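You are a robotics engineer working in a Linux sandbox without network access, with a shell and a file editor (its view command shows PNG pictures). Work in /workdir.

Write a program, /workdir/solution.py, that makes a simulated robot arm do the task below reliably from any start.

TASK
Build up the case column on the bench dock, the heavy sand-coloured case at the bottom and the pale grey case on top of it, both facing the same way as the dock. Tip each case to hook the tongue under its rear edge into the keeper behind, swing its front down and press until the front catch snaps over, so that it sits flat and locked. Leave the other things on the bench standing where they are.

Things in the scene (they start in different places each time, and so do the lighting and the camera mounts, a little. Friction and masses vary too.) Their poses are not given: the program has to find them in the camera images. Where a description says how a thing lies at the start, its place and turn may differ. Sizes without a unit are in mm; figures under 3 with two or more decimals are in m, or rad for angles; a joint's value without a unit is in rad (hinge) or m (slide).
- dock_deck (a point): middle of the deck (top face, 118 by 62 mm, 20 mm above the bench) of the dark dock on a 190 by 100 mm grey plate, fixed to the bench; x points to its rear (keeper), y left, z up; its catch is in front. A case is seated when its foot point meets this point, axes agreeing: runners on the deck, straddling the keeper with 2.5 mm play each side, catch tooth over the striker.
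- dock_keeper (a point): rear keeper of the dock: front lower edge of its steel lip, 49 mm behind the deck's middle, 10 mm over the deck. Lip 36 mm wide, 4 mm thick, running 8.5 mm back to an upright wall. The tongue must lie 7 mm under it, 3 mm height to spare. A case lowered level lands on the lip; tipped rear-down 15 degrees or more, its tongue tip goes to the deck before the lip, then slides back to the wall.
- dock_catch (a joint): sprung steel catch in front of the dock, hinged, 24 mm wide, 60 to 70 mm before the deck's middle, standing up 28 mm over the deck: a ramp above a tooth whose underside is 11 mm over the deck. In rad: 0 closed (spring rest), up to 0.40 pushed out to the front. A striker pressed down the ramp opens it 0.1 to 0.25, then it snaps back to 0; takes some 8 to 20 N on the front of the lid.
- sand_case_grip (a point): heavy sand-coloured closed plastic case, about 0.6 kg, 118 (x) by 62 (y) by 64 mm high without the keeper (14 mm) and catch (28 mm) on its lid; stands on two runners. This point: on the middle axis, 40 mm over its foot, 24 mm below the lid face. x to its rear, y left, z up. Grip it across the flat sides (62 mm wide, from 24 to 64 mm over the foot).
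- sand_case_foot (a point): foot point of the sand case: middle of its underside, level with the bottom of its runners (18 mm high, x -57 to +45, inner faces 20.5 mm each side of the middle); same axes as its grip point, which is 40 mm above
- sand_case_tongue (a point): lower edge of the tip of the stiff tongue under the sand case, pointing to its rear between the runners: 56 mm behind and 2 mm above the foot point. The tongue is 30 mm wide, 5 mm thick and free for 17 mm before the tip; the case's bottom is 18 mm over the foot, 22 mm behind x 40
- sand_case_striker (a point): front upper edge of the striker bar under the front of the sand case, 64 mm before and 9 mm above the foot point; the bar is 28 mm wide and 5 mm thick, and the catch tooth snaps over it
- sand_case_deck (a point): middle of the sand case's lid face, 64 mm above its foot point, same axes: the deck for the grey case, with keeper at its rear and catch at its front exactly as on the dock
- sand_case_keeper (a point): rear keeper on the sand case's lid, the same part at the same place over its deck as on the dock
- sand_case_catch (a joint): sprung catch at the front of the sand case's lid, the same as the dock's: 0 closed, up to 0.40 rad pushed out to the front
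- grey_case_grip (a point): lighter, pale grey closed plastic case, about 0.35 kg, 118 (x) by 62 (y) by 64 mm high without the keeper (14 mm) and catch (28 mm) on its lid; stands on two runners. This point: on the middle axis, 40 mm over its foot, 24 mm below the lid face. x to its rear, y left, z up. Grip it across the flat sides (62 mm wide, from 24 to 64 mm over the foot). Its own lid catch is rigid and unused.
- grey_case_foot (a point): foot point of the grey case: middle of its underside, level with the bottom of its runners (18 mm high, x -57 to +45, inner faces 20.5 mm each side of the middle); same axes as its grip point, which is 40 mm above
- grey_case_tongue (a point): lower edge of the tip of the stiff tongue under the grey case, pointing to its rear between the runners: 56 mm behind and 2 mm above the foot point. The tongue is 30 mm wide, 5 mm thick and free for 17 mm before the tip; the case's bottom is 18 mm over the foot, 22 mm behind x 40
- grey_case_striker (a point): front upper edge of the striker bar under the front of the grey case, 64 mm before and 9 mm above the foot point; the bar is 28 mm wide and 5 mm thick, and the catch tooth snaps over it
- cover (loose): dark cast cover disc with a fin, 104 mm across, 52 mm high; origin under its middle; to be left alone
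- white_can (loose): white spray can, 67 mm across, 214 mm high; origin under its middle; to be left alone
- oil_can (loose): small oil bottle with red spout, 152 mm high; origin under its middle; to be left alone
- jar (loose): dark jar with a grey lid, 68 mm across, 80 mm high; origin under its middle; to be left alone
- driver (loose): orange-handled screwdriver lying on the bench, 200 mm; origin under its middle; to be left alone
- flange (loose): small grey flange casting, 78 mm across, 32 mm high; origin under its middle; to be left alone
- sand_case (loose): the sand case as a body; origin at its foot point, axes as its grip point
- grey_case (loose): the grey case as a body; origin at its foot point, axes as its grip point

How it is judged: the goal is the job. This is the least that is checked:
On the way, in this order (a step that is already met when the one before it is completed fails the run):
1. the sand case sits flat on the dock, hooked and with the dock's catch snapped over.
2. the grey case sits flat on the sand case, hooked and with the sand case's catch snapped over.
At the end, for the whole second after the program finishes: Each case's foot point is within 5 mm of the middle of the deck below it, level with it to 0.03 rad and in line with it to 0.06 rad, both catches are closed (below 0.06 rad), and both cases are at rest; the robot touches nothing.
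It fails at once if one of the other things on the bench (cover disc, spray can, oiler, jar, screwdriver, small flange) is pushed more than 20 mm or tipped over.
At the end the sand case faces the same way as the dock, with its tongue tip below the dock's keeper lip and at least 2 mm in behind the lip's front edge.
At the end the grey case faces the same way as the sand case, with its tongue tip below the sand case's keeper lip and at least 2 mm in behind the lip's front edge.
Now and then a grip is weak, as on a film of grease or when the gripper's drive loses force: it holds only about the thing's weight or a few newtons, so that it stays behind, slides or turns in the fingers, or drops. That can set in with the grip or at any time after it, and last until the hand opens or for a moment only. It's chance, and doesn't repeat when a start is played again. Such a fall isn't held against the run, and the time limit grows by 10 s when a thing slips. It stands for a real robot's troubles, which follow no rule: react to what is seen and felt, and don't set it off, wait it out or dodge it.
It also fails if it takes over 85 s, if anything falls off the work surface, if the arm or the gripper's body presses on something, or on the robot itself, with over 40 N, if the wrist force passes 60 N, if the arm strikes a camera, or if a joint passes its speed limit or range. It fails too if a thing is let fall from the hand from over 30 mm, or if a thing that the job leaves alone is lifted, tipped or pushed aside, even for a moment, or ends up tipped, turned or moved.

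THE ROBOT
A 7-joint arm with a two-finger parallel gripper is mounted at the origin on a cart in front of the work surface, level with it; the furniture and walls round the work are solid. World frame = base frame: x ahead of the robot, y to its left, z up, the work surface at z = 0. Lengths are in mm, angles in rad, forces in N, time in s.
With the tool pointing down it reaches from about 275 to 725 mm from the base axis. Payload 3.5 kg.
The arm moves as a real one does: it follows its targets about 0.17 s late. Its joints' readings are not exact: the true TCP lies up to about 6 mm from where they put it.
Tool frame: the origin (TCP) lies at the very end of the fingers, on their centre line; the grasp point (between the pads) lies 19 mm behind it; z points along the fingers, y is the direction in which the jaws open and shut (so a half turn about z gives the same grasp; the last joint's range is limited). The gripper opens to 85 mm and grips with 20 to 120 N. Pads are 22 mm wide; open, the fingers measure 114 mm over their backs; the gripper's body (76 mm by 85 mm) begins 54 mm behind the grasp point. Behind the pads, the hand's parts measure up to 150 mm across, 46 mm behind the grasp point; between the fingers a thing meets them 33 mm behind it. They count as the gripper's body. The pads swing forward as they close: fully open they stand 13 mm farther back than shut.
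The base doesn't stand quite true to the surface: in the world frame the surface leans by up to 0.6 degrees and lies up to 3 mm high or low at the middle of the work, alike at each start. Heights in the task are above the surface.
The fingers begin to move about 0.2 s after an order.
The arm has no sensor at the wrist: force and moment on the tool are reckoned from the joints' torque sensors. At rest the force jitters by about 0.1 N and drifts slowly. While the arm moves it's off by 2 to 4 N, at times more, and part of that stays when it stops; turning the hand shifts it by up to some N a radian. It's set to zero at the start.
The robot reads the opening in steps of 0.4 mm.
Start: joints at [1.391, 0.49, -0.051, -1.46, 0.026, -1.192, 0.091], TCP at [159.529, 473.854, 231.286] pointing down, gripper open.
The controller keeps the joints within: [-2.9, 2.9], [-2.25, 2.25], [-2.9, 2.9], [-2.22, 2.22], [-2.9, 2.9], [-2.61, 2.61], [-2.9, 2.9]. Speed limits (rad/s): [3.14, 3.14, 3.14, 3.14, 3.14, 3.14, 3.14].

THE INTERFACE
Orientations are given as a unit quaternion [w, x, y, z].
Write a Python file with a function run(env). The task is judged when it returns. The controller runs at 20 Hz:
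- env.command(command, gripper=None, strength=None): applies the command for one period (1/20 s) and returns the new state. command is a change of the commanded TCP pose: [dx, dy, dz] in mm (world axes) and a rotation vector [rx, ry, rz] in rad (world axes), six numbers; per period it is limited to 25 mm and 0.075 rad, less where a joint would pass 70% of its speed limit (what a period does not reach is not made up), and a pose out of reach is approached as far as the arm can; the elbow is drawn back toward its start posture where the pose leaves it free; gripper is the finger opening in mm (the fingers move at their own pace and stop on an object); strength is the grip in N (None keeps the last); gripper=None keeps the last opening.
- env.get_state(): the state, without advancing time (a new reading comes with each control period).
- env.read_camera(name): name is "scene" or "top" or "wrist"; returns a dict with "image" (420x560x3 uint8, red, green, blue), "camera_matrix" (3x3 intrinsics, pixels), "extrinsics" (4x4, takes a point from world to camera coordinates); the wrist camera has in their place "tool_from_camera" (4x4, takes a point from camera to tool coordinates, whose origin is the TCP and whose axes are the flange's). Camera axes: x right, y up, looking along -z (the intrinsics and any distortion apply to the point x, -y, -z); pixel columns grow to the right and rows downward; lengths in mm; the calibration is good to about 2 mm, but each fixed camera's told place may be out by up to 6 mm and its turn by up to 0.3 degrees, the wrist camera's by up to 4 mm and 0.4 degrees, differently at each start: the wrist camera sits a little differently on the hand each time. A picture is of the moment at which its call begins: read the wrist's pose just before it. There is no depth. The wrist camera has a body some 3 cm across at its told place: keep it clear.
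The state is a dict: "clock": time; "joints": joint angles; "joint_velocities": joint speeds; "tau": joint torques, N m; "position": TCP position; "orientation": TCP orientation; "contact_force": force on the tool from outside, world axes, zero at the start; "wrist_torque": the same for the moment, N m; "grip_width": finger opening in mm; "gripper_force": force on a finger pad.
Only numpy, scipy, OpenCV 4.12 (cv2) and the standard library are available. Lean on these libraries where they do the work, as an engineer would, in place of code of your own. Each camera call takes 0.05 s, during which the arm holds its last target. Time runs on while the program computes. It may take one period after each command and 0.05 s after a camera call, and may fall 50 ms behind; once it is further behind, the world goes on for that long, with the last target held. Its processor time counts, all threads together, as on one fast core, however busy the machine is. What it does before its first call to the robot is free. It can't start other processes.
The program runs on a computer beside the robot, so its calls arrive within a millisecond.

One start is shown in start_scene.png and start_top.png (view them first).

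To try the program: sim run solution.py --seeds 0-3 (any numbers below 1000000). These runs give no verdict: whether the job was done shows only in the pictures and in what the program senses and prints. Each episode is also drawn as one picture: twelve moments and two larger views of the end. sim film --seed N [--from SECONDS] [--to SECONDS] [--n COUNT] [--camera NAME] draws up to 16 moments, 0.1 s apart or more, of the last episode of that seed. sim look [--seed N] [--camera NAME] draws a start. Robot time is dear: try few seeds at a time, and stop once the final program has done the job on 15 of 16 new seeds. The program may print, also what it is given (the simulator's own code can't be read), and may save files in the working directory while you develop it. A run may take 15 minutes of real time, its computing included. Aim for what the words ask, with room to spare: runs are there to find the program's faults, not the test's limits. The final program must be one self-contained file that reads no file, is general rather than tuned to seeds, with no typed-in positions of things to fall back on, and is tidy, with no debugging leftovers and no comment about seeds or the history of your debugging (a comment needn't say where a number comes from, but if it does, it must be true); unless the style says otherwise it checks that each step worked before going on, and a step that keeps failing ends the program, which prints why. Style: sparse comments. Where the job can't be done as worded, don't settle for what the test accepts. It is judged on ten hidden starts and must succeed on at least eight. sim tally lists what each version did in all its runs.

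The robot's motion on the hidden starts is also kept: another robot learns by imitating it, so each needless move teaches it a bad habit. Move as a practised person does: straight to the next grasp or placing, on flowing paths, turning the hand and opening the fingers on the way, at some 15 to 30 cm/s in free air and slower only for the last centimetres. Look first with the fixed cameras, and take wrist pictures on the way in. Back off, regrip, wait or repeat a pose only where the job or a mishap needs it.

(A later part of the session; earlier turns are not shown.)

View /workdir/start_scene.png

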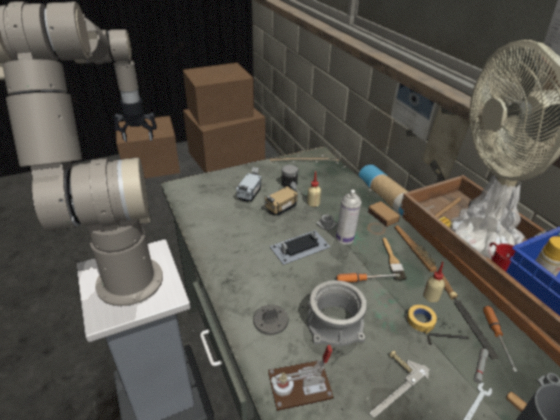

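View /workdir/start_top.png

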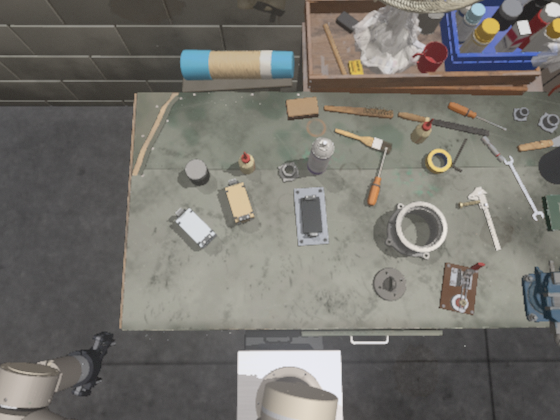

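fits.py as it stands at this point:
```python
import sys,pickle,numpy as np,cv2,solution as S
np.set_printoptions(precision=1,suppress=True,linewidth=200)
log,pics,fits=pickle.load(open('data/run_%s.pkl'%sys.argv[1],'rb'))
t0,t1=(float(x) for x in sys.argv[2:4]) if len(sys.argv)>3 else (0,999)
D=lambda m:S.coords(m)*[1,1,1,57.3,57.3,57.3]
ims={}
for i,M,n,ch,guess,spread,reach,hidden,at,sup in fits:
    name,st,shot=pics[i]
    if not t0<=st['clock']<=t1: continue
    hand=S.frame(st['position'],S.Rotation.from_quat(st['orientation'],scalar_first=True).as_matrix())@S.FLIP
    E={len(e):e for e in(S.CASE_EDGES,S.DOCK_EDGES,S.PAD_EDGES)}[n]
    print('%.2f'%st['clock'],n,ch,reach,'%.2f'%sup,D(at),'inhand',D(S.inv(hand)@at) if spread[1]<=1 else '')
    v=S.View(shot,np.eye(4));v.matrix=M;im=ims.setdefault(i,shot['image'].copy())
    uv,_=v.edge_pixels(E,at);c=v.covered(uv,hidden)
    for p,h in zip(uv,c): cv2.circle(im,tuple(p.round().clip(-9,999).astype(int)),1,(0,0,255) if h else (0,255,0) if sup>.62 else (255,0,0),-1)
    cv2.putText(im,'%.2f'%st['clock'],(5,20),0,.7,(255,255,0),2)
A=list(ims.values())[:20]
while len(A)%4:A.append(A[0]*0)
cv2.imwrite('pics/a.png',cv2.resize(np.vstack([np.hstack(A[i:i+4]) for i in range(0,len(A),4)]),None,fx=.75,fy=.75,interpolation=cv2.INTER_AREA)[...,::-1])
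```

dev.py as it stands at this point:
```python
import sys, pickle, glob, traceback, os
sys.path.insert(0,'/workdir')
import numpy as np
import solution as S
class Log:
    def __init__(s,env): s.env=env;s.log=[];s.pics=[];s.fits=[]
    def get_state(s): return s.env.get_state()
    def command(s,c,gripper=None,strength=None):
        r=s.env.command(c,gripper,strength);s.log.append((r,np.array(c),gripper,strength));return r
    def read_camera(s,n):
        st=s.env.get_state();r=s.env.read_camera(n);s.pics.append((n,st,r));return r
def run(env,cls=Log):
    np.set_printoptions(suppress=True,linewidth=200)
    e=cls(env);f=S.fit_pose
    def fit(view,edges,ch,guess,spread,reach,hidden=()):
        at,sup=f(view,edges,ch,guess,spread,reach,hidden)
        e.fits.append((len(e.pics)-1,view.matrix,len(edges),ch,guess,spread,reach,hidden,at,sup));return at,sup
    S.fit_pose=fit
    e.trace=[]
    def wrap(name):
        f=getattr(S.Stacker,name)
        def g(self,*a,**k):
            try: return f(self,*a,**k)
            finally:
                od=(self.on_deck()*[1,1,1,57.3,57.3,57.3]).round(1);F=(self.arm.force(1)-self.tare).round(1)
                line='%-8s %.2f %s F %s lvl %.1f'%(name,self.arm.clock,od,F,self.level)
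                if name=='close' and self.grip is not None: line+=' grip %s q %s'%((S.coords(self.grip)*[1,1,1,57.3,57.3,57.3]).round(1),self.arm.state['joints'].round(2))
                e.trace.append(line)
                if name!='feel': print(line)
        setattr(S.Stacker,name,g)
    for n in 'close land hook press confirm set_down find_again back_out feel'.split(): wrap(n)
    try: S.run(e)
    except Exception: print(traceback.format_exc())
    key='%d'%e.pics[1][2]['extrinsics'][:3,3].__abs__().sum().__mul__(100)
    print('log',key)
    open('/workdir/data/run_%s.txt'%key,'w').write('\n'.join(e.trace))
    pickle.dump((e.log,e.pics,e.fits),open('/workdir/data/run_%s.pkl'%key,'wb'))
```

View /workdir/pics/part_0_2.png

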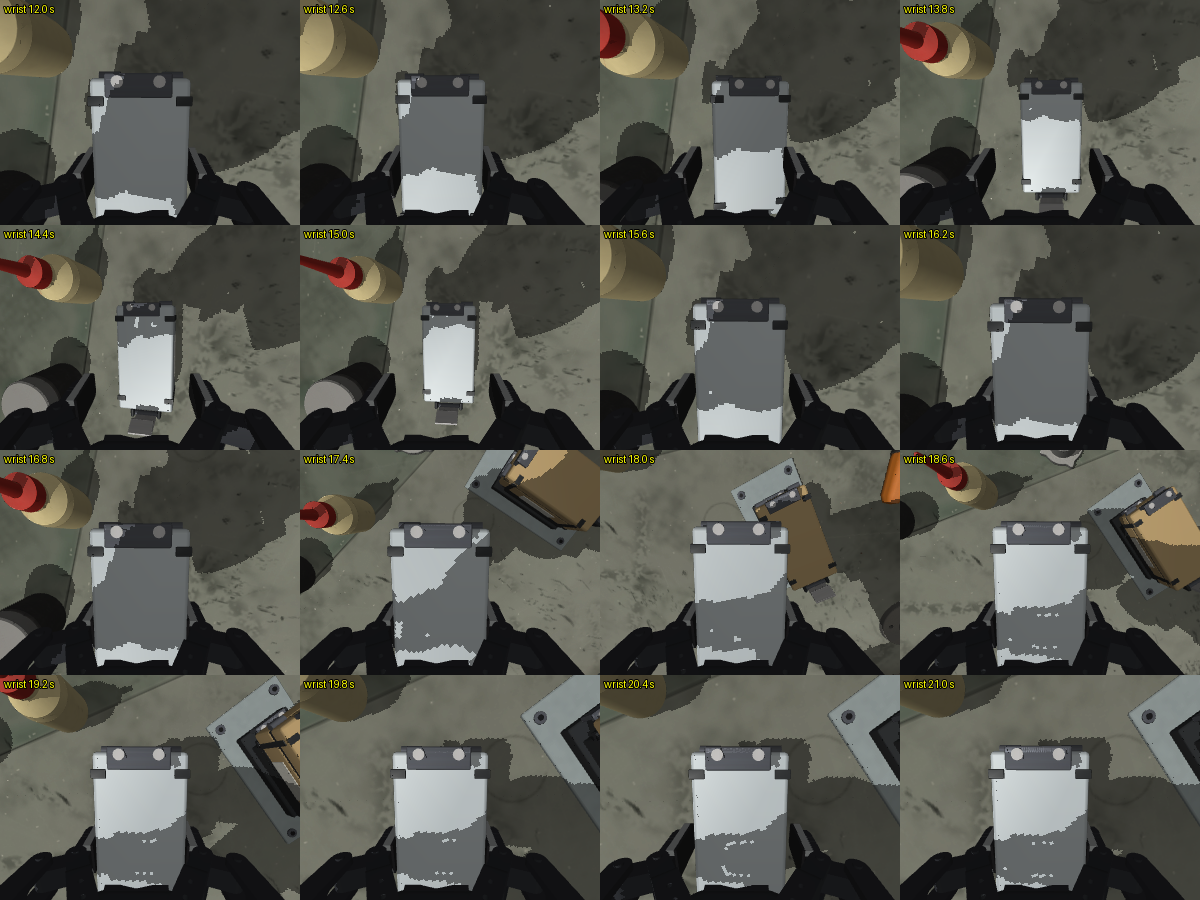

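```bash
cd /workdir; sim run dev.py --seeds 4-7 | grep -v drawn
```

```text
seed 4: ran (20.1 s)
  peaks (forces smoothed over 0.04 s; joint_speed as a share of its limit): {'wrist_N': 39.65, 'joint_speed': 0.28}
  printed:
    close    3.00 [-28.  361.  -25.   69.6   1.3   0.1] F [ 0.2 -3.5 25. ] lvl 0.0 grip [ -2.8   0.6 -25.1   0.   10.3   0.2] q [ 0.61  0.76 -0.04 -1.74  0.23 -0.52 -0.8 ]
    land     6.35 [43.2 -0.3  1.1  0.  16.9 -0. ] F [-0.4 -2.2  7.8] lvl 1.1
    hook     7.05 [55.3  0.1  1.5 -0.  16.9  0. ] F [-0.9  0.3  2.5] lvl 1.1
    press    8.60 [58.4 -0.5  3.   0.  -0.7  0. ] F [-2.2  6.7 35.6] lvl 1.1
    confirm  8.95 [58.  -0.5  2.9 -0.  -0.6  0. ] F [ 0.6 -1.1  8.6] lvl 1.1
    close    12.00 [147.7 265.5 -80.3 -14.6  -0.4  -0. ] F [-1.1  0.2  0.9] lvl 0.0 grip [ -2.3   0.3 -23.4  -0.    9.8  -0. ] q [ 0.62  1.   -0.17 -1.32  0.01 -0.73  0.82]
    land     15.30 [43.6 -0.   0.1  0.  16.9  0. ] F [-1.6  1.7  9.8] lvl 0.1
    hook     16.00 [57.2 -0.3  0.1 -0.1 13.1  0. ] F [-10.6   2.2  10. ] lvl 0.1
    press    17.55 [57.6 -0.7  2.7 -0.  -0.2 -0.1] F [-4.5  2.2 41.9] lvl 0.1
    confirm  17.90 [57.3 -0.5  2.2  0.1  0.1  0.1] F [-0.5  1.   3.7] lvl 0.1
    both cases are latched
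    log 189773
seed 5: ran (24.3 s)
  peaks (forces smoothed over 0.04 s; joint_speed as a share of its limit): {'wrist_N': 33.4, 'joint_speed': 0.49}
  printed:
    close    3.75 [-90.8 439.3 -23.8 -78.7  -0.8  -0.1] F [-1.5  0.2  7.4] lvl 0.0 grip [ -3.2   0.  -25.8   0.   10.   -0.1] q [ 0.88  1.17 -0.18 -0.92  0.03 -1.19  2.3 ]
    land     7.85 [42.3 -0.5  1.1  0.1 17.  -0.1] F [ 0.1 -0.7  3.6] lvl 1.1
    hook     8.55 [56.3  0.7  1.7 -0.1 15.  -0. ] F [-2.8  3.   6.6] lvl 1.1
    press    10.10 [57.8 -0.4  4.7 -0.  -0.7 -0.1] F [-2.5  5.9 38.4] lvl 1.1
    confirm  10.45 [57.4 -0.3  3.5  0.1  0.  -0.1] F [-1.2  2.4  9. ] lvl 1.1
    close    13.55 [ 77.1 289.4 -80.8 -16.   -0.4  -0. ] F [-4.1  2.5 11.3] lvl 0.0 grip [ -3.    0.2 -24.3   0.    9.9  -0.1] q [ 0.51  0.96 -0.13 -1.38 -0.05 -0.7   0.89]
    land     16.85 [43.2 -0.2 -0.3 -0.  16.9 -0. ] F [-2.8  0.5  5.3] lvl -0.3
    hook     17.55 [56.3 -0.3  0.1 -0.  15.3 -0. ] F [-4.7  1.2  3.1] lvl -0.3
    press    19.10 [58.3 -0.6  0.9 -0.1  2.9 -0. ] F [-2.8  0.5 21.8] lvl -0.3
    grey case, at 19.1 s: its front did not go down past the catch
    set_down 19.10 [58.3 -0.6  0.9 -0.1  2.9 -0. ] F [-2.8  0.5 21.8] lvl -0.3
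    find_again 19.45 [57.7 -0.6  1.  -0.1  3.7  0.4] F [-0.2 -0.7  6.5] lvl -0.3
    close    20.20 [57.6 -0.5  1.  -0.1  3.7  0.4] F [-2.4  0.9  6. ] lvl -0.3 grip [ -1.9   0.3 -23.9  -0.1   9.9   0. ] q [-0.11  0.68 -0.05 -1.56  0.03 -0.81 -0.03]
    press    21.75 [58.3 -0.8  2.3  0.  -0.4 -0.1] F [ 0.6 -0.6 28.5] lvl -0.3
    confirm  22.10 [57.9 -0.1  1.9  0.1 -0.2  0.3] F [-0.   0.6  4.2] lvl -0.3
    both cases are latched
    log 191616
seed 6: stopped at 9.97 s: the force at the wrist passed 60 N (9.97 s)
  peaks (forces smoothed over 0.04 s; joint_speed as a share of its limit): {'wrist_N': 60.09, 'joint_speed': 0.52}
  printed:
    close    2.90 [-74.9 515.1 -22.7 -18.7   0.1  -0.7] F [-3.6  2.3 15.2] lvl 0.0 grip [ -3.9   0.1 -24.9   0.   10.3  -0.1] q [ 1.19  0.94 -0.33 -1.57  0.15 -0.64  1.28]
    land     7.10 [43.6 -0.3  1.9  0.  16.8 -0. ] F [-3.1  0.4  6.1] lvl 1.9
    hook     7.80 [55.8  0.3  2.  -0.  16.9 -0. ] F [-2.   0.1  4.1] lvl 1.9
    press    9.30 [58.6 -1.3  5.2  0.1 -1.  -0.1] F [-4.4  2.4 48.1] lvl 1.9
    sand case, at 9.3 s: it jams
    back_out 9.35 [58.6 -1.3  5.3  0.1 -1.1 -0.1] F [-4.5  2.6 48.5] lvl 1.9
    sand case, at 9.3 s: it jams
    back_out 9.40 [58.6 -1.3  5.3  0.  -1.1 -0.1] F [-3.5  2.9 47.3] lvl 1.9
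    sand case, at 9.4 s: it jams
    back_out 9.45 [58.6 -1.3  5.3  0.  -1.1 -0.1] F [-5.6  3.  44.6] lvl 1.9
    sand case, at 9.4 s: it jams
    back_out 9.95 [48.8  2.2 -4.3  0.1 11.2  0.6] F [-21.7  -4.5 -52.1] lvl 1.9
    sand case, at 9.9 s: it jams
    set_down 9.95 [48.8  2.2 -4.3  0.1 11.2  0.6] F [-21.7  -4.5 -52.1] lvl 1.9
seed 7: stopped at 8.81 s: the force at the wrist passed 60 N (8.81 s)
  peaks (forces smoothed over 0.04 s; joint_speed as a share of its limit): {'wrist_N': 61.51, 'joint_speed': 0.51}
  printed:
    close    2.90 [ 66.8 328.5 -23.7  -9.9   0.6  -1.1] F [-7.1  1.9 39. ] lvl 0.0 grip [ -3.5   0.3 -25.2   0.1  10.3  -0.1] q [ 1.    0.88 -0.28 -1.68  0.17 -0.51  0.65]
    land     6.05 [41.7 -0.4  1.6  0.  17.1 -0. ] F [-1.8  0.5  8. ] lvl 1.6
    hook     6.75 [55.4 -0.   1.7 -0.  16.9 -0. ] F [-0.7  0.4  4. ] lvl 1.6
    press    8.25 [58.7 -1.3  4.5  0.1 -1.  -0.2] F [-3.4  1.6 47.1] lvl 1.6
    sand case, at 8.2 s: it jams
    back_out 8.75 [48.2  2.6 -4.5 -0.1 11.3  0.7] F [-21.4  -5.5 -51.4] lvl 1.6
    sand case, at 8.8 s: it jams
    back_out 8.80 [45.7  2.6 -6.4 -0.  13.8  0.7] F [-27.3  -6.9 -51.5] lvl 1.6
    sand case, at 8.8 s: it jams
    back_out 8.80 [45.7  2.6 -6.4 -0.  13.8  0.7] F [-27.3  -6.9 -51.5] lvl 1.6
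4 run
```

```bash
cd /workdir; cat > tr.py <<'E'
import sys,pickle,numpy as np
np.set_printoptions(precision=2,suppress=True,linewidth=200)
log,pics,fits=pickle.load(open('data/run_%s.pkl'%sys.argv[1],'rb'))
T={l.split()[1]:l for l in open('data/run_%s.txt'%sys.argv[1]).read().split('\n') if l.startswith('feel')}
for s,c,g,st in log:
    if float(sys.argv[2])<=s['clock']<=float(sys.argv[3]):
        k='%.2f'%s['clock'];print(T[k][9:] if k in T else (k+' '+str(s['position'])+str(s['contact_force'])),s['wrist_torque'],round(s['grip_width'],1),round(s['gripper_force']),c[:3])
E
python3 tr.py 189773 2.6 3.4; python3 tr.py 189773 6.0 9;echo;  python3 tr.py 189773 15 17.6; python3 fits.py 189773 14 18; echo; python3 tr.py 191616 17 19.2;python3 fits.py 191616 16 23
```

```text
2.60 [441.62 265.43  22.36][1.29 1.66 1.34] [ 0.05 -0.19  0.08] 77.9 0 [-0.08 -0.03 -0.34]
2.65 [441.78 265.48  21.44][1.04 1.19 1.29] [ 0.01 -0.15  0.05] 77.9 0 [-0.09 -0.03 -0.34]
2.70 [441.94 265.55  20.94][0.15 1.84 0.98] [0.13 0.02 0.05] 77.9 0 [-0.11 -0.04 -0.32]
2.75 [442.02 265.57  20.53][0.25 2.06 0.8 ] [0.15 0.01 0.06] 77.9 0 [-0.13 -0.05 -0.28]
2.80 [441.97 265.46  20.08][1.56 1.69 1.22] [ 0.11 -0.2   0.07] 77.9 0 [-0.13 -0.05 -0.24]
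2.85 [441.79 265.35  19.58][2.02 1.44 0.72] [ 0.06 -0.27  0.11] 72.2 0 [-0.12 -0.03 -0.19]
2.90 [441.57 265.24  19.09][1.72 1.15 1.02] [ 0.01 -0.23  0.09] 65.4 0 [-0.09 -0.02 -0.13]
2.95 [441.71 265.22  19.06][ 4.57  0.68 -5.89] [-0.29 -0.51 -0.02] 61.6 36 [-0.06 -0.   -0.08]
3.00 [442.18 265.48  19.29][ 1.22 -1.75 20.03] [0.21 0.29 0.07] 60.9 129 [0. 0. 0.]
3.10 [442.16 265.48  19.3 ][ 1.5  -1.7  16.99] [ 0.12  0.16 -0.02] 60.9 128 [0.   0.   0.14]
3.15 [442.17 265.48  19.3 ][ 1.21 -1.79 18.79] [ 0.14  0.24 -0.02] 60.9 128 [-0.2  -0.06  0.73]
3.20 [442.16 265.47  19.3 ][ 1.44 -1.45 17.75] [ 0.2   0.19 -0.03] 60.9 128 [-0.18 -0.05  2.26]
3.25 [442.15 265.47  19.31][ 2.28 -0.82 15.34] [ 0.25 -0.02 -0.07] 60.9 128 [-0.14 -0.04  4.32]
3.30 [441.8  265.39  19.35][6.63 2.02 5.7 ] [ 0.35 -0.89 -0.08] 60.9 127 [-0.09 -0.02  6.69]
3.35 [438.91 264.44  19.65][ 4.3   2.58 -6.26] [ 0.12 -0.67  0.13] 60.9 126 [-0.03 -0.01  9.07]
3.40 [435.41 263.39  22.01][  1.25   0.29 -10.57] [-0.39 -0.06  0.14] 60.9 126 [ 0.07  0.02 17.27]
6.00 [476.92 -50.03  60.3 ][ 2.1   4.22 -8.69] [ 0.62 -0.63 -0.23] 60.9 126 [0.09 0.08 0.01]
6.05 [41.  -0.6  3.5 -0.  17.   0. ] F [ 1.5  1.1 -0.9] lvl 0.0 [ 0.69 -0.78 -0.21] 60.9 126 [ 0.07  0.08 -0.  ]
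6.10 [41.5 -0.6  3.  -0.  17.   0. ] F [ 0.4 -0.2 -0.4] lvl 0.0 [ 0.47 -0.62 -0.14] 60.9 126 [ 0.04  0.04 -0.54]
6.15 [42.1 -0.7  2.7 -0.1 17.  -0. ] F [ 0.8 -1.2 -0.3] lvl 0.0 [ 0.36 -0.68 -0.1 ] 60.9 126 [ 0.02  0.05 -0.55]
6.20 [42.5 -0.7  2.1 -0.  17.  -0. ] F [ 0.8 -0.3  0.3] lvl 0.0 [ 0.44 -0.63 -0.15] 60.9 126 [-0.05  0.07 -0.52]
6.25 [43.1 -0.4  1.6 -0.  16.9 -0. ] F [1.1 0.3 2.9] lvl 0.0 [ 0.45 -0.48 -0.18] 60.9 126 [-0.09  0.06 -0.44]
6.30 [43.4 -0.3  1.4 -0.  16.9 -0. ] F [-0.  -0.9  3.3] lvl 0.0 [ 0.29 -0.37 -0.14] 60.9 126 [-0.01 -0.   -0.5 ]
6.35 [43.2 -0.3  1.1  0.  16.9 -0. ] F [-0.4 -2.2  7.8] lvl 0.0 [ 0.14 -0.38 -0.01] 60.9 126 [-0.01 -0.   -0.5 ]
6.40 [43.2 -0.3  1.1  0.  16.9 -0. ] F [-1.  -1.6 10.5] lvl 1.1 [ 0.3  -0.3  -0.01] 60.9 126 [ 1.24 -0.31  1.24]
6.45 [43.1 -0.3  0.9  0.  16.9 -0. ] F [-1.7 -0.4 13.5] lvl 1.1 [ 0.49 -0.22 -0.06] 60.9 127 [ 0.26 -0.    0.06]
6.50 [43.2 -0.3  1.   0.  16.9  0. ] F [-2.  -0.5 12.5] lvl 1.1 [ 0.5  -0.1  -0.04] 60.9 127 [ 0.64 -0.    0.08]
6.55 [43.4 -0.4  1.  -0.  16.9  0. ] F [-2.6 -0.5 11.2] lvl 1.1 [ 0.42  0.02 -0.11] 60.9 127 [ 1.11 -0.01  0.09]
6.60 [43.9 -0.6  1.1 -0.  16.9 -0. ] F [-1.5 -0.4 10.5] lvl 1.1 [ 0.4  -0.12 -0.11] 60.9 127 [ 1.54 -0.    0.07]
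6.65 [44.3 -0.8  1.  -0.  16.9 -0. ] F [-2.  -1.3 12.7] lvl 1.1 [ 0.34 -0.15 -0.01] 60.9 127 [1.85 0.   0.05]
6.70 [44.6 -0.9  0.9 -0.1 17.  -0. ] F [-2.1 -1.1 14.2] lvl 1.1 [ 0.42 -0.19  0.01] 60.9 127 [1.97 0.02 0.06]
6.75 [45.6 -1.   1.  -0.1 17.  -0. ] F [-1.1 -0.6 11.2] lvl 1.1 [ 0.35 -0.22 -0.09] 60.9 127 [1.85 0.04 0.08]
6.80 [47.8 -0.8  1.3 -0.1 17.   0. ] F [-0.8 -0.3  2. ] lvl 1.1 [ 0.45 -0.39 -0.2 ] 60.9 127 [1.55 0.06 0.08]
6.85 [50.4 -0.2  1.6 -0.  16.9  0. ] F [ 0.5 -1.  -0.3] lvl 1.1 [ 0.38 -0.63 -0.11] 60.9 126 [1.11 0.06 0.01]
6.90 [52.5  0.3  1.8 -0.  16.8  0.1] F [ 1.5 -0.8  1.1] lvl 1.1 [ 0.37 -0.66 -0.08] 60.9 126 [ 0.64  0.01 -0.05]
6.95 [53.9  0.4  1.7 -0.  16.9  0.1] F [-0.4 -0.1  1.3] lvl 1.1 [ 0.46 -0.37 -0.21] 60.9 126 [ 0.25 -0.03 -0.05]
7.00 [54.8  0.2  1.5 -0.  16.9  0. ] F [ 0.  -1.1  0.7] lvl 1.1 [ 0.33 -0.48 -0.12] 60.9 126 [ 0.04 -0.04 -0.03]
7.05 [55.3  0.1  1.4 -0.  17.   0. ] F [-0.9  0.3  2.5] lvl 1.1 [ 0.52 -0.34 -0.22] 60.9 126 [-0.   -0.02 -0.04]
7.15 [55.7 -0.1  1.2 -0.  17.   0. ] F [-1.1  0.5  8.8] lvl 1.1 [ 0.65 -0.33 -0.12] 60.9 126 [-0.72 -0.09 -0.68]
7.20 [55.9 -0.2  1.2 -0.  17.  -0. ] F [-0.4  0.3  9.8] lvl 1.1 [ 0.61 -0.43 -0.1 ] 60.9 126 [-0.05  0.   -0.04]
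7.25 [55.9 -0.3  1.1 -0.  17.  -0. ] F [-1.4  1.3 13.1] lvl 1.1 [ 0.76 -0.22 -0.16] 60.9 127 [-0.13  0.   -0.1 ]
7.30 [56.  -0.3  1.1 -0.  16.9 -0. ] F [-1.7  1.6 14.7] lvl 1.1 [ 0.82 -0.12 -0.13] 60.9 127 [-0.24  0.   -0.22]
7.35 [56.  -0.3  1.  -0.  16.8 -0. ] F [-2.8  2.8 15.6] lvl 1.1 [ 1.02  0.   -0.23] 60.9 127 [-0.36  0.01 -0.35]
7.40 [56.  -0.3  1.  -0.  16.6 -0. ] F [-3.3  2.3 14.9] lvl 1.1 [ 0.97  0.06 -0.23] 60.9 127 [-0.47  0.01 -0.5 ]
7.45 [56.1 -0.4  1.  -0.  16.2  0. ] F [-4.2  2.9 14.5] lvl 1.1 [ 1.23  0.16 -0.11] 60.9 127 [-0.57  0.01 -0.65]
7.50 [56.2 -0.5  1.   0.  15.7 -0. ] F [-6.1  3.8 16.1] lvl 1.1 [ 1.46  0.53 -0.17] 60.9 127 [-0.63  0.01 -0.77]
7.55 [56.2 -0.5  1.   0.  15.  -0. ] F [-4.7  1.9 17.8] lvl 1.1 [ 0.81  0.48 -0.19] 60.9 127 [-0.65  0.02 -0.84]
7.60 [56.4 -0.5  1.   0.  14.2 -0. ] F [-3.6  1.5 12.4] lvl 1.1 [ 0.88  0.1  -0.13] 60.9 127 [-0.64  0.02 -0.84]
7.65 [56.5 -0.5  1.   0.  13.2  0. ] F [-3.3  1.  10. ] lvl 1.1 [ 0.73  0.07 -0.14] 60.9 127 [-0.62  0.02 -0.74]
7.70 [56.6 -0.5  1.1  0.  12.2  0. ] F [-1.   0.7  6.9] lvl 1.1 [ 0.64 -0.25 -0.14] 60.9 127 [-0.8   0.03 -1.02]
7.75 [56.8 -0.5  1.2 -0.  11.1  0. ] F [1.  1.4 3.6] lvl 1.1 [ 0.71 -0.51 -0.2 ] 60.9 127 [-0.78  0.03 -1.11]
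7.80 [56.8 -0.3  1.2 -0.  10.   0. ] F [ 2.2 -0.7  1.4] lvl 1.1 [ 0.41 -0.67 -0.07] 60.9 126 [-0.76  0.03 -1.2 ]
7.85 [56.8 -0.2  1.3  0.   8.9  0. ] F [1.1 0.2 3.3] lvl 1.1 [ 0.47 -0.46 -0.13] 60.9 126 [-0.75  0.02 -1.29]
7.90 [56.8 -0.1  1.4  0.   7.8  0. ] F [-0.4  0.4  4.5] lvl 1.1 [ 0.51 -0.22 -0.17] 60.9 126 [-0.73  0.01 -1.35]
7.95 [57.7 -0.1  1.9  0.   6.6  0. ] F [3.8 0.9 8.2] lvl 1.1 [ 0.61 -0.44 -0.17] 60.9 126 [-0.64  0.01 -1.29]
8.00 [57.9 -0.1  2.   0.   5.4  0. ] F [3.7 1.9 9.8] lvl 1.1 [ 0.83 -0.51 -0.14] 60.9 127 [-0.45  0.   -1.05]
8.05 [58.1 -0.   2.3  0.   4.3  0. ] F [ 2.6  0.7 13.9] lvl 1.1 [ 0.68 -0.26 -0.08] 60.9 127 [-0.38  0.   -0.93]
8.10 [57.9  0.   2.1  0.   3.3  0. ] F [-0.4 -0.2 14. ] lvl 1.1 [ 0.53 -0.43 -0.07] 60.9 128 [-0.3   0.   -0.77]
8.15 [58.   0.   2.3  0.   2.2  0. ] F [ 2.7  1.4 12.6] lvl 1.1 [ 0.73 -0.95 -0.04] 60.9 128 [-0.22 -0.   -0.62]
8.20 [58.1  0.   2.4  0.   1.3  0. ] F [ 2.9  2.8 14.1] lvl 1.1 [ 1.01 -1.16 -0.  ] 60.9 128 [-0.15 -0.   -0.52]
8.25 [57.9  0.   2.4  0.   0.6  0. ] F [ 0.9  2.  15. ] lvl 1.1 [ 0.84 -1.11  0.02] 60.9 128 [-0.08 -0.   -0.35]
8.30 [58.   0.   2.5  0.1  0.   0. ] F [-0.3  3.3 15. ] lvl 1.1 [ 1.17 -0.81  0.07] 60.9 128 [-0.03 -0.   -0.21]
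8.35 [58.1 -0.   2.8  0.1 -0.4  0. ] F [-0.4  4.2 17.7] lvl 1.1 [ 1.41 -0.56  0.16] 60.9 129 [-0.01 -0.   -0.14]
8.40 [58.4 -0.1  3.1  0.  -0.7  0. ] F [ 0.3  6.1 26.8] lvl 1.1 [ 1.87 -0.43  0.23] 60.9 129 [-0.   -0.   -0.12]
8.45 [58.6 -0.4  3.3 -0.  -0.9  0. ] F [-0.9  5.7 28.7] lvl 1.1 [1.95 0.01 0.14] 60.9 130 [-0.    0.01 -0.04]
8.50 [58.7 -0.6  3.4 -0.  -1.   0. ] F [-1.5  6.3 32. ] lvl 1.1 [2.09 0.24 0.14] 60.9 130 [0.   0.04 0.02]
8.55 [58.7 -0.6  3.5 -0.  -1.1  0. ] F [-1.5  6.4 34.2] lvl 1.1 [2.13 0.3  0.18] 60.9 130 [0.   0.06 0.05]
8.60 [58.8 -0.6  3.5 -0.  -1.1  0. ] F [-2.2  6.7 35.6] lvl 1.1 [2.17 0.44 0.19] 60.9 130 [0.   0.06 0.08]
8.70 [485.23 -50.32  42.11][-0.18  8.92 27.12] [2.   0.44 0.18] 60.9 130 [ 3.78 -0.95  2.77]
8.75 [485.23 -50.33  42.12][ 0.11  8.31 24.07] [1.85 0.48 0.16] 60.9 130 [0. 0. 0.]
8.80 [485.21 -50.33  42.16][ 1.76  6.87 16.67] [1.46 0.37 0.1 ] 60.9 130 [0. 0. 0.]
8.85 [485.17 -50.33  42.2 ][ 0.74  4.99 10.28] [1.08 0.61 0.05] 60.9 129 [0. 0. 0.]
8.90 [484.97 -50.45  41.82][3.   3.41 1.28] [ 0.51 -0.3   0.04] 66.5 0 [0. 0. 0.]
8.95 [485.42 -50.54  42.16][2.21 2.46 0.94] [ 0.37 -0.16  0.03] 73.7 0 [0. 0. 0.]

15.00 [42.3 -0.1  2.2  0.  17.   0. ] F [-0.8 -0.9 -0.1] lvl 0.0 [ 0.36 -0.38 -0.12] 60.9 125 [-0.03  0.01 -0.51]
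15.05 [42.7 -0.   1.9  0.  16.9  0. ] F [-0.5 -2.   0.3] lvl 0.0 [ 0.18 -0.39 -0.04] 60.9 125 [-0.01 -0.01 -0.5 ]
15.10 [43.   0.   1.4  0.  16.9  0. ] F [-0.3 -1.9 -0.3] lvl 0.0 [ 0.19 -0.46 -0.03] 60.9 125 [-0.01 -0.01 -0.5 ]
15.15 [43.3  0.1  1.   0.  16.9  0. ] F [-0.2 -1.3 -0.4] lvl 0.0 [ 0.29 -0.5  -0.07] 60.9 125 [-0.01 -0.01 -0.5 ]
15.20 [43.6  0.1  0.6  0.  16.9  0. ] F [ 0.  -0.3  0.8] lvl 0.0 [ 0.42 -0.44 -0.15] 60.9 125 [-0.01 -0.01 -0.5 ]
15.25 [43.6  0.   0.2  0.  16.9  0. ] F [-1.1  1.   5.5] lvl 0.0 [ 0.74 -0.47 -0.14] 60.9 125 [-0.01 -0.01 -0.5 ]
15.30 [43.6 -0.   0.1  0.  16.9  0. ] F [-1.6  1.7  9.8] lvl 0.0 [ 0.88 -0.38 -0.13] 60.9 125 [-0.01 -0.01 -0.5 ]
15.35 [43.6 -0.  -0.1  0.1 16.8  0. ] F [-3.2  2.5 16.7] lvl 0.1 [ 1.04 -0.1  -0.14] 60.9 126 [ 1.56 -0.03  2.12]
15.40 [43.7 -0.2 -0.5 -0.  16.8 -0. ] F [-1.1  0.5  3.3] lvl 0.1 [ 0.54 -0.29 -0.26] 60.9 125 [ 0.25 -0.01  0.11]
15.45 [43.1 -0.1 -1.4 -0.  16.9  0. ] F [-0.9  1.4  2.8] lvl 0.1 [ 0.62 -0.33 -0.24] 61.2 93 [ 0.63 -0.02  0.07]
15.50 [43.5 -0.1 -1.3 -0.  16.9  0. ] F [-0.4 -0.3  0.6] lvl 0.1 [ 0.43 -0.42 -0.15] 61.6 32 [ 1.08 -0.03 -0.02]
15.55 [43.7 -0.1 -1.2 -0.  16.9  0. ] F [ 0.1 -0.6  1.6] lvl 0.1 [ 0.37 -0.48 -0.09] 61.6 27 [ 1.5  -0.05 -0.03]
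15.60 [44.  -0.1 -1.1 -0.  16.9 -0. ] F [-0.5  0.5  2.2] lvl 0.1 [ 0.51 -0.34 -0.2 ] 61.6 25 [ 1.8  -0.05 -0.04]
15.65 [44.9 -0.2 -0.9 -0.  17.  -0. ] F [-0.6  0.3  2.7] lvl 0.1 [ 0.45 -0.3  -0.17] 61.6 25 [ 1.91 -0.05 -0.03]
15.70 [46.7 -0.2 -0.6 -0.  17.  -0. ] F [-3.   0.7  4.9] lvl 0.1 [ 0.58 -0.06 -0.24] 60.9 127 [ 1.81 -0.05 -0.03]
15.75 [48.8 -0.2 -0.5 -0.  16.9 -0. ] F [-0.6  1.5  1.7] lvl 0.1 [ 0.69 -0.42 -0.26] 60.9 127 [ 1.5  -0.03 -0.01]
15.80 [50.6 -0.1 -0.6  0.  16.9  0. ] F [-2.2  0.9  5.9] lvl 0.1 [ 0.52 -0.07 -0.25] 60.9 127 [ 1.08 -0.02 -0.01]
15.85 [51.7 -0.1 -0.6  0.  17.   0. ] F [-4.6  0.3  7.3] lvl 0.1 [ 0.51  0.51 -0.2 ] 60.9 127 [ 0.62 -0.01 -0.01]
15.90 [52.5 -0.2 -0.8  0.  17.1  0. ] F [-5.1  0.7  6.8] lvl 0.1 [ 0.61  0.55 -0.18] 60.9 127 [0.25 0.01 0.03]
15.95 [52.9 -0.2 -0.9  0.  17.2  0. ] F [-8.7  1.8 10.1] lvl 0.1 [ 0.86  1.28 -0.19] 60.9 127 [0.04 0.02 0.04]
16.00 [53.  -0.2 -0.9  0.  17.3  0. ] F [-10.6   2.2  10. ] lvl 0.1 [ 0.95  1.67 -0.22] 60.9 127 [0.   0.02 0.05]
16.10 [57.2 -0.3  0.1 -0.1 13.2  0. ] F [-11.8   2.   10.8] lvl 0.1 [ 0.94  1.92 -0.2 ] 60.9 128 [-2.83 -0.36 -0.9 ]
16.15 [57.2 -0.3  0.1 -0.1 13.2  0. ] F [-12.4   1.9  11.5] lvl 0.1 [ 0.89  2.   -0.21] 60.9 127 [-0.04  0.    0.02]
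16.20 [57.2 -0.4  0.1 -0.1 13.2  0. ] F [-12.6   2.3  10.7] lvl 0.1 [ 1.    2.02 -0.22] 60.9 127 [-0.11  0.01 -0.06]
16.25 [57.1 -0.4  0.  -0.1 13.2  0. ] F [-12.4   1.8  11.1] lvl 0.1 [ 0.94  1.86 -0.22] 60.9 128 [-0.21  0.01 -0.18]
16.30 [57.  -0.4 -0.2 -0.  13.2  0. ] F [-11.4   1.2  16.7] lvl 0.1 [ 0.89  1.56 -0.13] 60.9 128 [-0.31  0.02 -0.32]
16.35 [56.9 -0.4 -0.4  0.  13.1  0. ] F [-12.8   2.8  25.4] lvl 0.1 [ 1.17  1.91 -0.14] 60.9 129 [-0.41  0.02 -0.43]
16.40 [57.  -0.5 -0.4  0.1 12.8  0. ] F [-12.5   4.8  26.9] lvl 0.1 [ 1.57  1.98 -0.15] 60.9 129 [-0.5   0.03 -0.47]
16.45 [57.1 -0.5 -0.4  0.1 12.4 -0. ] F [-11.3   6.3  25.7] lvl 0.1 [ 1.8   1.78 -0.22] 60.9 129 [-0.55  0.04 -0.43]
16.50 [57.1 -0.5 -0.3  0.1 11.8 -0. ] F [-10.7   5.4  23.2] lvl 0.1 [ 1.67  1.63 -0.16] 60.9 129 [-0.67  0.04 -0.53]
16.55 [57.2 -0.5 -0.2  0.1 11.2 -0. ] F [-9.9  5.6 19.4] lvl 0.1 [ 1.73  1.36 -0.2 ] 60.9 129 [-0.72  0.05 -0.68]
16.60 [57.3 -0.5 -0.   0.1 10.4 -0. ] F [-6.8  3.2 17.3] lvl 0.1 [ 1.28  0.93 -0.04] 60.9 129 [-0.71  0.05 -0.76]
16.65 [57.4 -0.5  0.1  0.1  9.6 -0. ] F [-6.5  3.1 14.5] lvl 0.1 [ 1.23  0.77 -0.1 ] 60.9 129 [-0.7   0.05 -0.84]
16.70 [57.2 -0.6  0.4  0.1  8.7 -0. ] F [-6.7  2.5 17.1] lvl 0.1 [ 1.15  1.11 -0.05] 60.9 129 [-0.69  0.05 -0.92]
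16.75 [56.6 -0.6  0.6  0.1  7.9 -0. ] F [-9.4  2.9 19.7] lvl 0.1 [ 1.25  1.5  -0.08] 60.9 129 [-0.68  0.06 -0.96]
16.80 [56.8 -0.6  1.   0.1  7.  -0.1] F [-4.8  2.5 18.7] lvl 0.1 [ 1.12  1.11 -0.03] 60.9 129 [-0.66  0.06 -0.97]
16.85 [56.9 -0.7  1.2  0.1  6.1 -0.1] F [-6.8  2.3 21.1] lvl 0.1 [ 1.11  1.38 -0.06] 60.9 129 [-0.59  0.07 -0.92]
16.90 [57.  -0.7  1.2  0.1  5.2 -0.1] F [-5.8  0.7 14.9] lvl 0.1 [ 0.71  0.98 -0.11] 60.9 128 [-0.48  0.07 -0.79]
16.95 [57.  -0.7  1.2  0.1  4.3 -0.1] F [-7.3  1.3 18.6] lvl 0.1 [ 0.87  1.01 -0.07] 60.9 129 [-0.44  0.08 -0.77]
17.00 [57.  -0.7  1.3  0.1  3.4 -0.1] F [-7.4  0.9 20. ] lvl 0.1 [ 0.78  0.76 -0.11] 60.9 129 [-0.37  0.08 -0.71]
17.05 [57.1 -0.7  1.5  0.   2.5 -0.1] F [-6.2  2.5 18.3] lvl 0.1 [ 1.15  0.48 -0.12] 60.9 129 [-0.3   0.08 -0.57]
17.10 [57.2 -0.7  1.7  0.   1.7 -0.1] F [-3.4 -0.3 12.4] lvl 0.1 [ 0.6  -0.23 -0.05] 60.9 128 [-0.22  0.08 -0.51]
17.15 [57.3 -0.6  1.8  0.   1.  -0.1] F [-6.1 -0.5 19.3] lvl 0.1 [ 0.8   0.18 -0.04] 60.9 129 [-0.14  0.07 -0.43]
17.20 [57.3 -0.7  2.3  0.   0.4 -0.1] F [-4.2 -1.1 22. ] lvl 0.1 [0.8  0.36 0.05] 60.9 130 [-0.08  0.06 -0.29]
17.25 [57.7 -0.7  2.8  0.  -0.1 -0.1] F [-3.  -0.4 29.6] lvl 0.1 [1.26 0.77 0.06] 60.9 130 [-0.03  0.07 -0.13]
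17.30 [57.9 -0.7  3.2  0.  -0.5 -0.1] F [-4.9  1.5 35.5] lvl 0.1 [ 1.58  1.53 -0.  ] 60.9 131 [-0.    0.07 -0.01]
17.35 [58.  -0.7  3.5  0.  -0.7 -0.1] F [-4.9  2.6 39.3] lvl 0.1 [ 1.75  1.73 -0.02] 60.9 131 [0.   0.07 0.08]
17.40 [58.1 -0.6  3.7  0.  -0.8 -0.1] F [-4.2  2.3 42. ] lvl 0.1 [1.7  1.77 0.04] 60.9 131 [0.   0.07 0.14]
17.45 [58.1 -0.7  3.8  0.  -0.9 -0.1] F [-4.7  2.5 43.2] lvl 0.1 [1.71 1.93 0.04] 60.9 131 [0.   0.07 0.17]
17.50 [58.1 -0.6  3.9  0.  -0.9 -0.1] F [-4.4  2.3 43. ] lvl 0.1 [1.67 1.92 0.06] 60.9 131 [0.   0.07 0.2 ]
17.55 [58.1 -0.6  3.9  0.  -1.  -0.1] F [-4.5  2.2 41.9] lvl 0.1 [1.61 1.92 0.04] 60.9 131 [0.   0.07 0.2 ]
14.15 100 2 8 0.92 [441.9 -47.  130.4  -2.1  17.7  -0.8] inhand [ -2.3   0.4 -23.1  -0.    9.9  -0. ]
14.15 100 0 8 0.94 [485.5 -51.   16.6  -1.8   0.8  -0.8] inhand 
14.40 100 2 8 0.95 [456.8 -48.2 113.3  -1.9  17.9  -0.8] inhand [ -2.2   0.4 -23.1  -0.    9.9  -0. ]
14.40 100 0 8 1.00 [485.3 -50.9  17.3  -1.8   0.9  -0.8] inhand 
16.00 100 2 8 0.95 [488.8 -50.3  91.4  -2.1  13.9  -0.8] inhand [  1.4   0.4 -25.6  -0.2   5.7   0. ]
17.55 100 2 8 1.00 [488.  -50.8  81.1  -1.8   0.6  -0.9] inhand [  0.8   0.4 -26.   -0.2   6.4   0. ]
17.90 100 2 15 0.99 [487.7 -50.7  80.8  -1.7   0.9  -0.7] inhand 

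17.00 [42.7 -0.3 -1.6 -0.  17.  -0. ] F [-1.4  0.8  3.1] lvl -0.3 [-0.25 -0.74 -0.23] 61.2 91 [ 0.64 -0.08 -0.  ]
17.05 [42.9 -0.4 -1.5 -0.  17.  -0. ] F [-1.5 -0.2  1.3] lvl -0.3 [-0.75 -0.86 -0.09] 61.2 91 [ 1.1  -0.13 -0.02]
17.10 [43.  -0.3 -1.6  0.  17.  -0. ] F [-2.   0.1  3. ] lvl -0.3 [-0.5  -0.72 -0.16] 61.2 91 [ 1.54 -0.18 -0.03]
17.15 [43.6 -0.3 -1.4 -0.  17.  -0. ] F [-1.1  0.   1.4] lvl -0.3 [-0.51 -0.89 -0.22] 61.2 91 [ 1.85 -0.22 -0.03]
17.20 [44.8 -0.3 -1.3  0.  17.   0. ] F [-0.7  2.5 -0.2] lvl -0.3 [-0.01 -1.18 -0.61] 61.2 91 [ 1.96 -0.23 -0.03]
17.25 [46.6 -0.2 -1.2  0.  17.   0. ] F [ 0.   2.1 -0.7] lvl -0.3 [-0.22 -1.43 -0.66] 61.2 91 [ 1.85 -0.21 -0.05]
17.30 [48.5 -0.2 -1.1  0.  17.   0. ] F [-1.7  1.3  0.7] lvl -0.3 [-0.2 -0.7 -0.2] 61.2 91 [ 1.54 -0.17 -0.06]
17.35 [50.4 -0.1 -1.2  0.  17.   0. ] F [-0.8  1.6  0.2] lvl -0.3 [-0.2  -1.03 -0.42] 61.2 91 [ 1.1  -0.12 -0.05]
17.40 [52.1 -0.1 -1.3  0.  17.   0. ] F [-0.6 -0.3 -0.4] lvl -0.3 [-0.86 -1.17 -0.19] 61.2 91 [ 0.64 -0.07 -0.05]
17.45 [53.5 -0.  -1.4  0.  17.   0. ] F [-0.3 -0.2 -0.5] lvl -0.3 [-0.93 -1.12 -0.19] 61.2 91 [ 0.25 -0.03 -0.05]
17.50 [53.9 -0.1 -1.5  0.  17.1  0. ] F [-2.9  1.4  1.6] lvl -0.3 [-0.56 -0.85 -0.42] 61.2 91 [ 0.04 -0.   -0.05]
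17.55 [54.4 -0.2 -1.5  0.  17.1  0. ] F [-4.7  1.2  3.1] lvl -0.3 [-0.58 -0.33 -0.22] 61.2 91 [ 0.    0.01 -0.04]
17.65 [56.8 -0.3  0.2 -0.  15.3 -0. ] F [-5.6  2.1  3.4] lvl -0.3 [-0.35 -0.17 -0.28] 61.2 91 [-1.55 -0.13 -1.06]
17.70 [57.1 -0.3  0.3 -0.  15.3 -0. ] F [-5.1  2.   3.3] lvl -0.3 [-0.36 -0.2  -0.28] 61.2 91 [-0.05  0.01 -0.07]
17.75 [57.  -0.3  0.3 -0.  15.3 -0. ] F [-4.9  2.3  3.6] lvl -0.3 [-0.31 -0.31 -0.3 ] 61.2 91 [-0.12  0.02 -0.17]
17.80 [57.2 -0.3  0.2 -0.  15.3 -0. ] F [-5.5  2.4  5. ] lvl -0.3 [-0.22 -0.15 -0.28] 61.2 90 [-0.22  0.03 -0.3 ]
17.85 [57.8 -0.3 -0.2 -0.  15.1 -0. ] F [-4.2  1.3  6. ] lvl -0.3 [-0.73 -0.62 -0.36] 61.2 90 [-0.32  0.05 -0.44]
17.90 [57.5 -0.4 -1.4  0.1 15.  -0. ] F [-4.3  1.8  8. ] lvl -0.3 [-0.23 -0.42 -0.42] 61.2 90 [-0.43  0.06 -0.58]
17.95 [57.  -0.5 -2.2  0.1 14.7  0. ] F [-4.   4.3  7.1] lvl -0.3 [ 0.58 -0.33 -0.57] 61.2 91 [-0.51  0.08 -0.7 ]
18.00 [56.9 -0.6 -2.4  0.  14.2  0. ] F [-2.7  1.8  4.8] lvl -0.3 [-0.41 -0.87 -0.43] 61.2 90 [-0.57  0.09 -0.8 ]
18.05 [56.7 -0.7 -2.2  0.  13.6  0. ] F [-5.   1.2  5.1] lvl -0.3 [-0.42 -0.01 -0.  ] 61.2 90 [-0.59  0.09 -0.88]
18.10 [56.6 -0.7 -2.1  0.  12.9  0. ] F [-3.8  1.7  4.5] lvl -0.3 [-0.24 -0.39 -0.36] 61.2 90 [-0.58  0.1  -0.79]
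18.15 [56.5 -0.7 -1.9  0.  12.   0. ] F [-3.7  1.3  5. ] lvl -0.3 [-0.24 -0.42 -0.4 ] 61.2 90 [-0.73  0.12 -0.99]
18.20 [56.6 -0.8 -1.7 -0.  11.  -0. ] F [-4.6  1.1  4.8] lvl -0.3 [-0.07  0.12 -0.12] 61.2 90 [-0.72  0.13 -1.06]
18.25 [56.8 -0.8 -1.5 -0.  10.1 -0. ] F [-0.5  1.1  1.5] lvl -0.3 [-0.55 -1.4  -0.79] 61.2 90 [-0.7   0.13 -1.11]
18.30 [57.  -0.8 -1.2 -0.   9.  -0. ] F [-0.4  1.8  6.1] lvl -0.3 [ 0.01 -1.06 -0.59] 61.2 90 [-0.69  0.13 -1.18]
18.35 [58.1 -0.8 -0.4  0.   7.9 -0. ] F [1.1 2.2 8.7] lvl -0.3 [ 0.2  -1.13 -0.5 ] 61.2 91 [-0.67  0.14 -1.22]
18.40 [59.  -0.8  0.3  0.   6.7 -0.1] F [ 1.5  0.3 12.4] lvl -0.3 [-0.22 -1.11 -0.27] 61.2 91 [-0.65  0.14 -1.23]
18.45 [59.7 -0.8  0.9  0.   5.6 -0.1] F [ 3.8  0.8 12. ] lvl -0.3 [-0.31 -1.86 -0.52] 61.2 91 [-0.5   0.12 -1.04]
18.50 [60.  -0.8  1.2  0.   4.5 -0.1] F [ 2.8 -0.8 14.2] lvl -0.3 [-0.52 -1.43 -0.21] 61.2 91 [-0.41  0.12 -0.91]
18.55 [60.1 -0.8  1.3  0.   3.5 -0.1] F [ 2.9 -0.  14.1] lvl -0.3 [-0.25 -1.37 -0.24] 61.2 91 [-0.35  0.11 -0.82]
18.60 [60.  -0.8  1.3  0.   2.5 -0.1] F [ 4.1  0.1 13.8] lvl -0.3 [-0.24 -1.83 -0.48] 61.2 91 [-0.27  0.1  -0.69]
18.65 [59.7 -0.7  1.3  0.   1.6 -0.1] F [ 2.  -0.8 13.5] lvl -0.3 [-0.57 -1.23 -0.11] 61.2 91 [-0.2   0.09 -0.6 ]
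18.70 [59.7 -0.7  1.5 -0.   0.8 -0.1] F [ 4.5  0.6 16.4] lvl -0.3 [-0.11 -2.13 -0.59] 60.9 125 [-0.12  0.09 -0.48]
18.75 [59.8 -0.7  1.8 -0.   0.1 -0.1] F [ 4.5 -0.9 15.2] lvl -0.3 [-0.69 -2.02 -0.49] 60.9 125 [-0.06  0.08 -0.32]
18.80 [59.6 -0.6  1.7 -0.  -0.4 -0.1] F [ 2.5 -1.5 12.7] lvl -0.3 [-0.93 -2.03 -0.35] 60.9 126 [-0.02  0.07 -0.19]
18.85 [59.5 -0.6  1.7 -0.  -0.8 -0.1] F [ 1.9  0.  16.4] lvl -0.3 [-0.33 -2.01 -0.44] 60.9 127 [ 0.    0.06 -0.16]
18.90 [59.5 -0.6  1.7 -0.  -1.  -0.1] F [ 1.8  0.1 19.4] lvl -0.3 [-0.05 -2.15 -0.57] 60.9 127 [ 0.01  0.06 -0.14]
18.95 [59.5 -0.6  1.7 -0.  -1.2 -0.1] F [ 0.4  1.  20.8] lvl -0.3 [ 0.24 -1.83 -0.43] 60.9 127 [ 0.01  0.06 -0.1 ]
19.00 [59.6 -0.6  1.7 -0.  -1.3 -0.1] F [-1.7  0.7 21.7] lvl -0.3 [ 0.07 -1.47 -0.28] 60.9 127 [ 0.01  0.06 -0.07]
19.05 [59.6 -0.6  1.7 -0.  -1.3 -0.1] F [-2.9  0.9 22.5] lvl -0.3 [ 0.11 -1.27 -0.18] 60.9 127 [ 0.01  0.06 -0.06]
19.10 [59.6 -0.6  1.7 -0.  -1.3 -0.1] F [-2.8  0.5 21.8] lvl -0.3 [-0.04 -1.27 -0.2 ] 60.9 127 [ 0.01  0.06 -0.05]
19.20 [ 536.8  -137.32  103.33][ 0.63 -1.83 15.78] [ 0.08 -1.   -0.15] 60.9 127 [ 4.24 -2.27  3.57]
17.55 100 2 8 0.97 [ 537.3 -136.9   94.3   -8.3   16.    -1.2] inhand [ -1.5   0.4 -23.7  -0.3   8.1   0.1]
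19.10 100 2 8 0.98 [ 537.6 -137.4   83.    -8.1    3.6   -1.1] inhand [ -2.3   0.4 -20.2  -0.3  12.4   0.1]
19.45 100 2 90 1.00 [ 537.  -137.3   83.9   -8.1    4.4   -0.7] inhand 
19.45 100 2 4 1.00 [ 537.  -137.3   83.9   -8.1    4.4   -0.7] inhand 
20.20 100 2 8 0.97 [ 536.9 -137.2   83.9   -8.2    4.4   -0.7] inhand [ -1.9   0.3 -23.9  -0.1   9.9   0. ]
21.75 100 2 8 1.00 [ 537.6 -137.8   81.2   -7.9    0.3   -1.2] inhand [ -2.4   0.3 -23.9  -0.1  10.6   0. ]
22.10 100 2 15 1.00 [ 537.3 -137.2   81.    -7.8    0.5   -0.8] inhand
```

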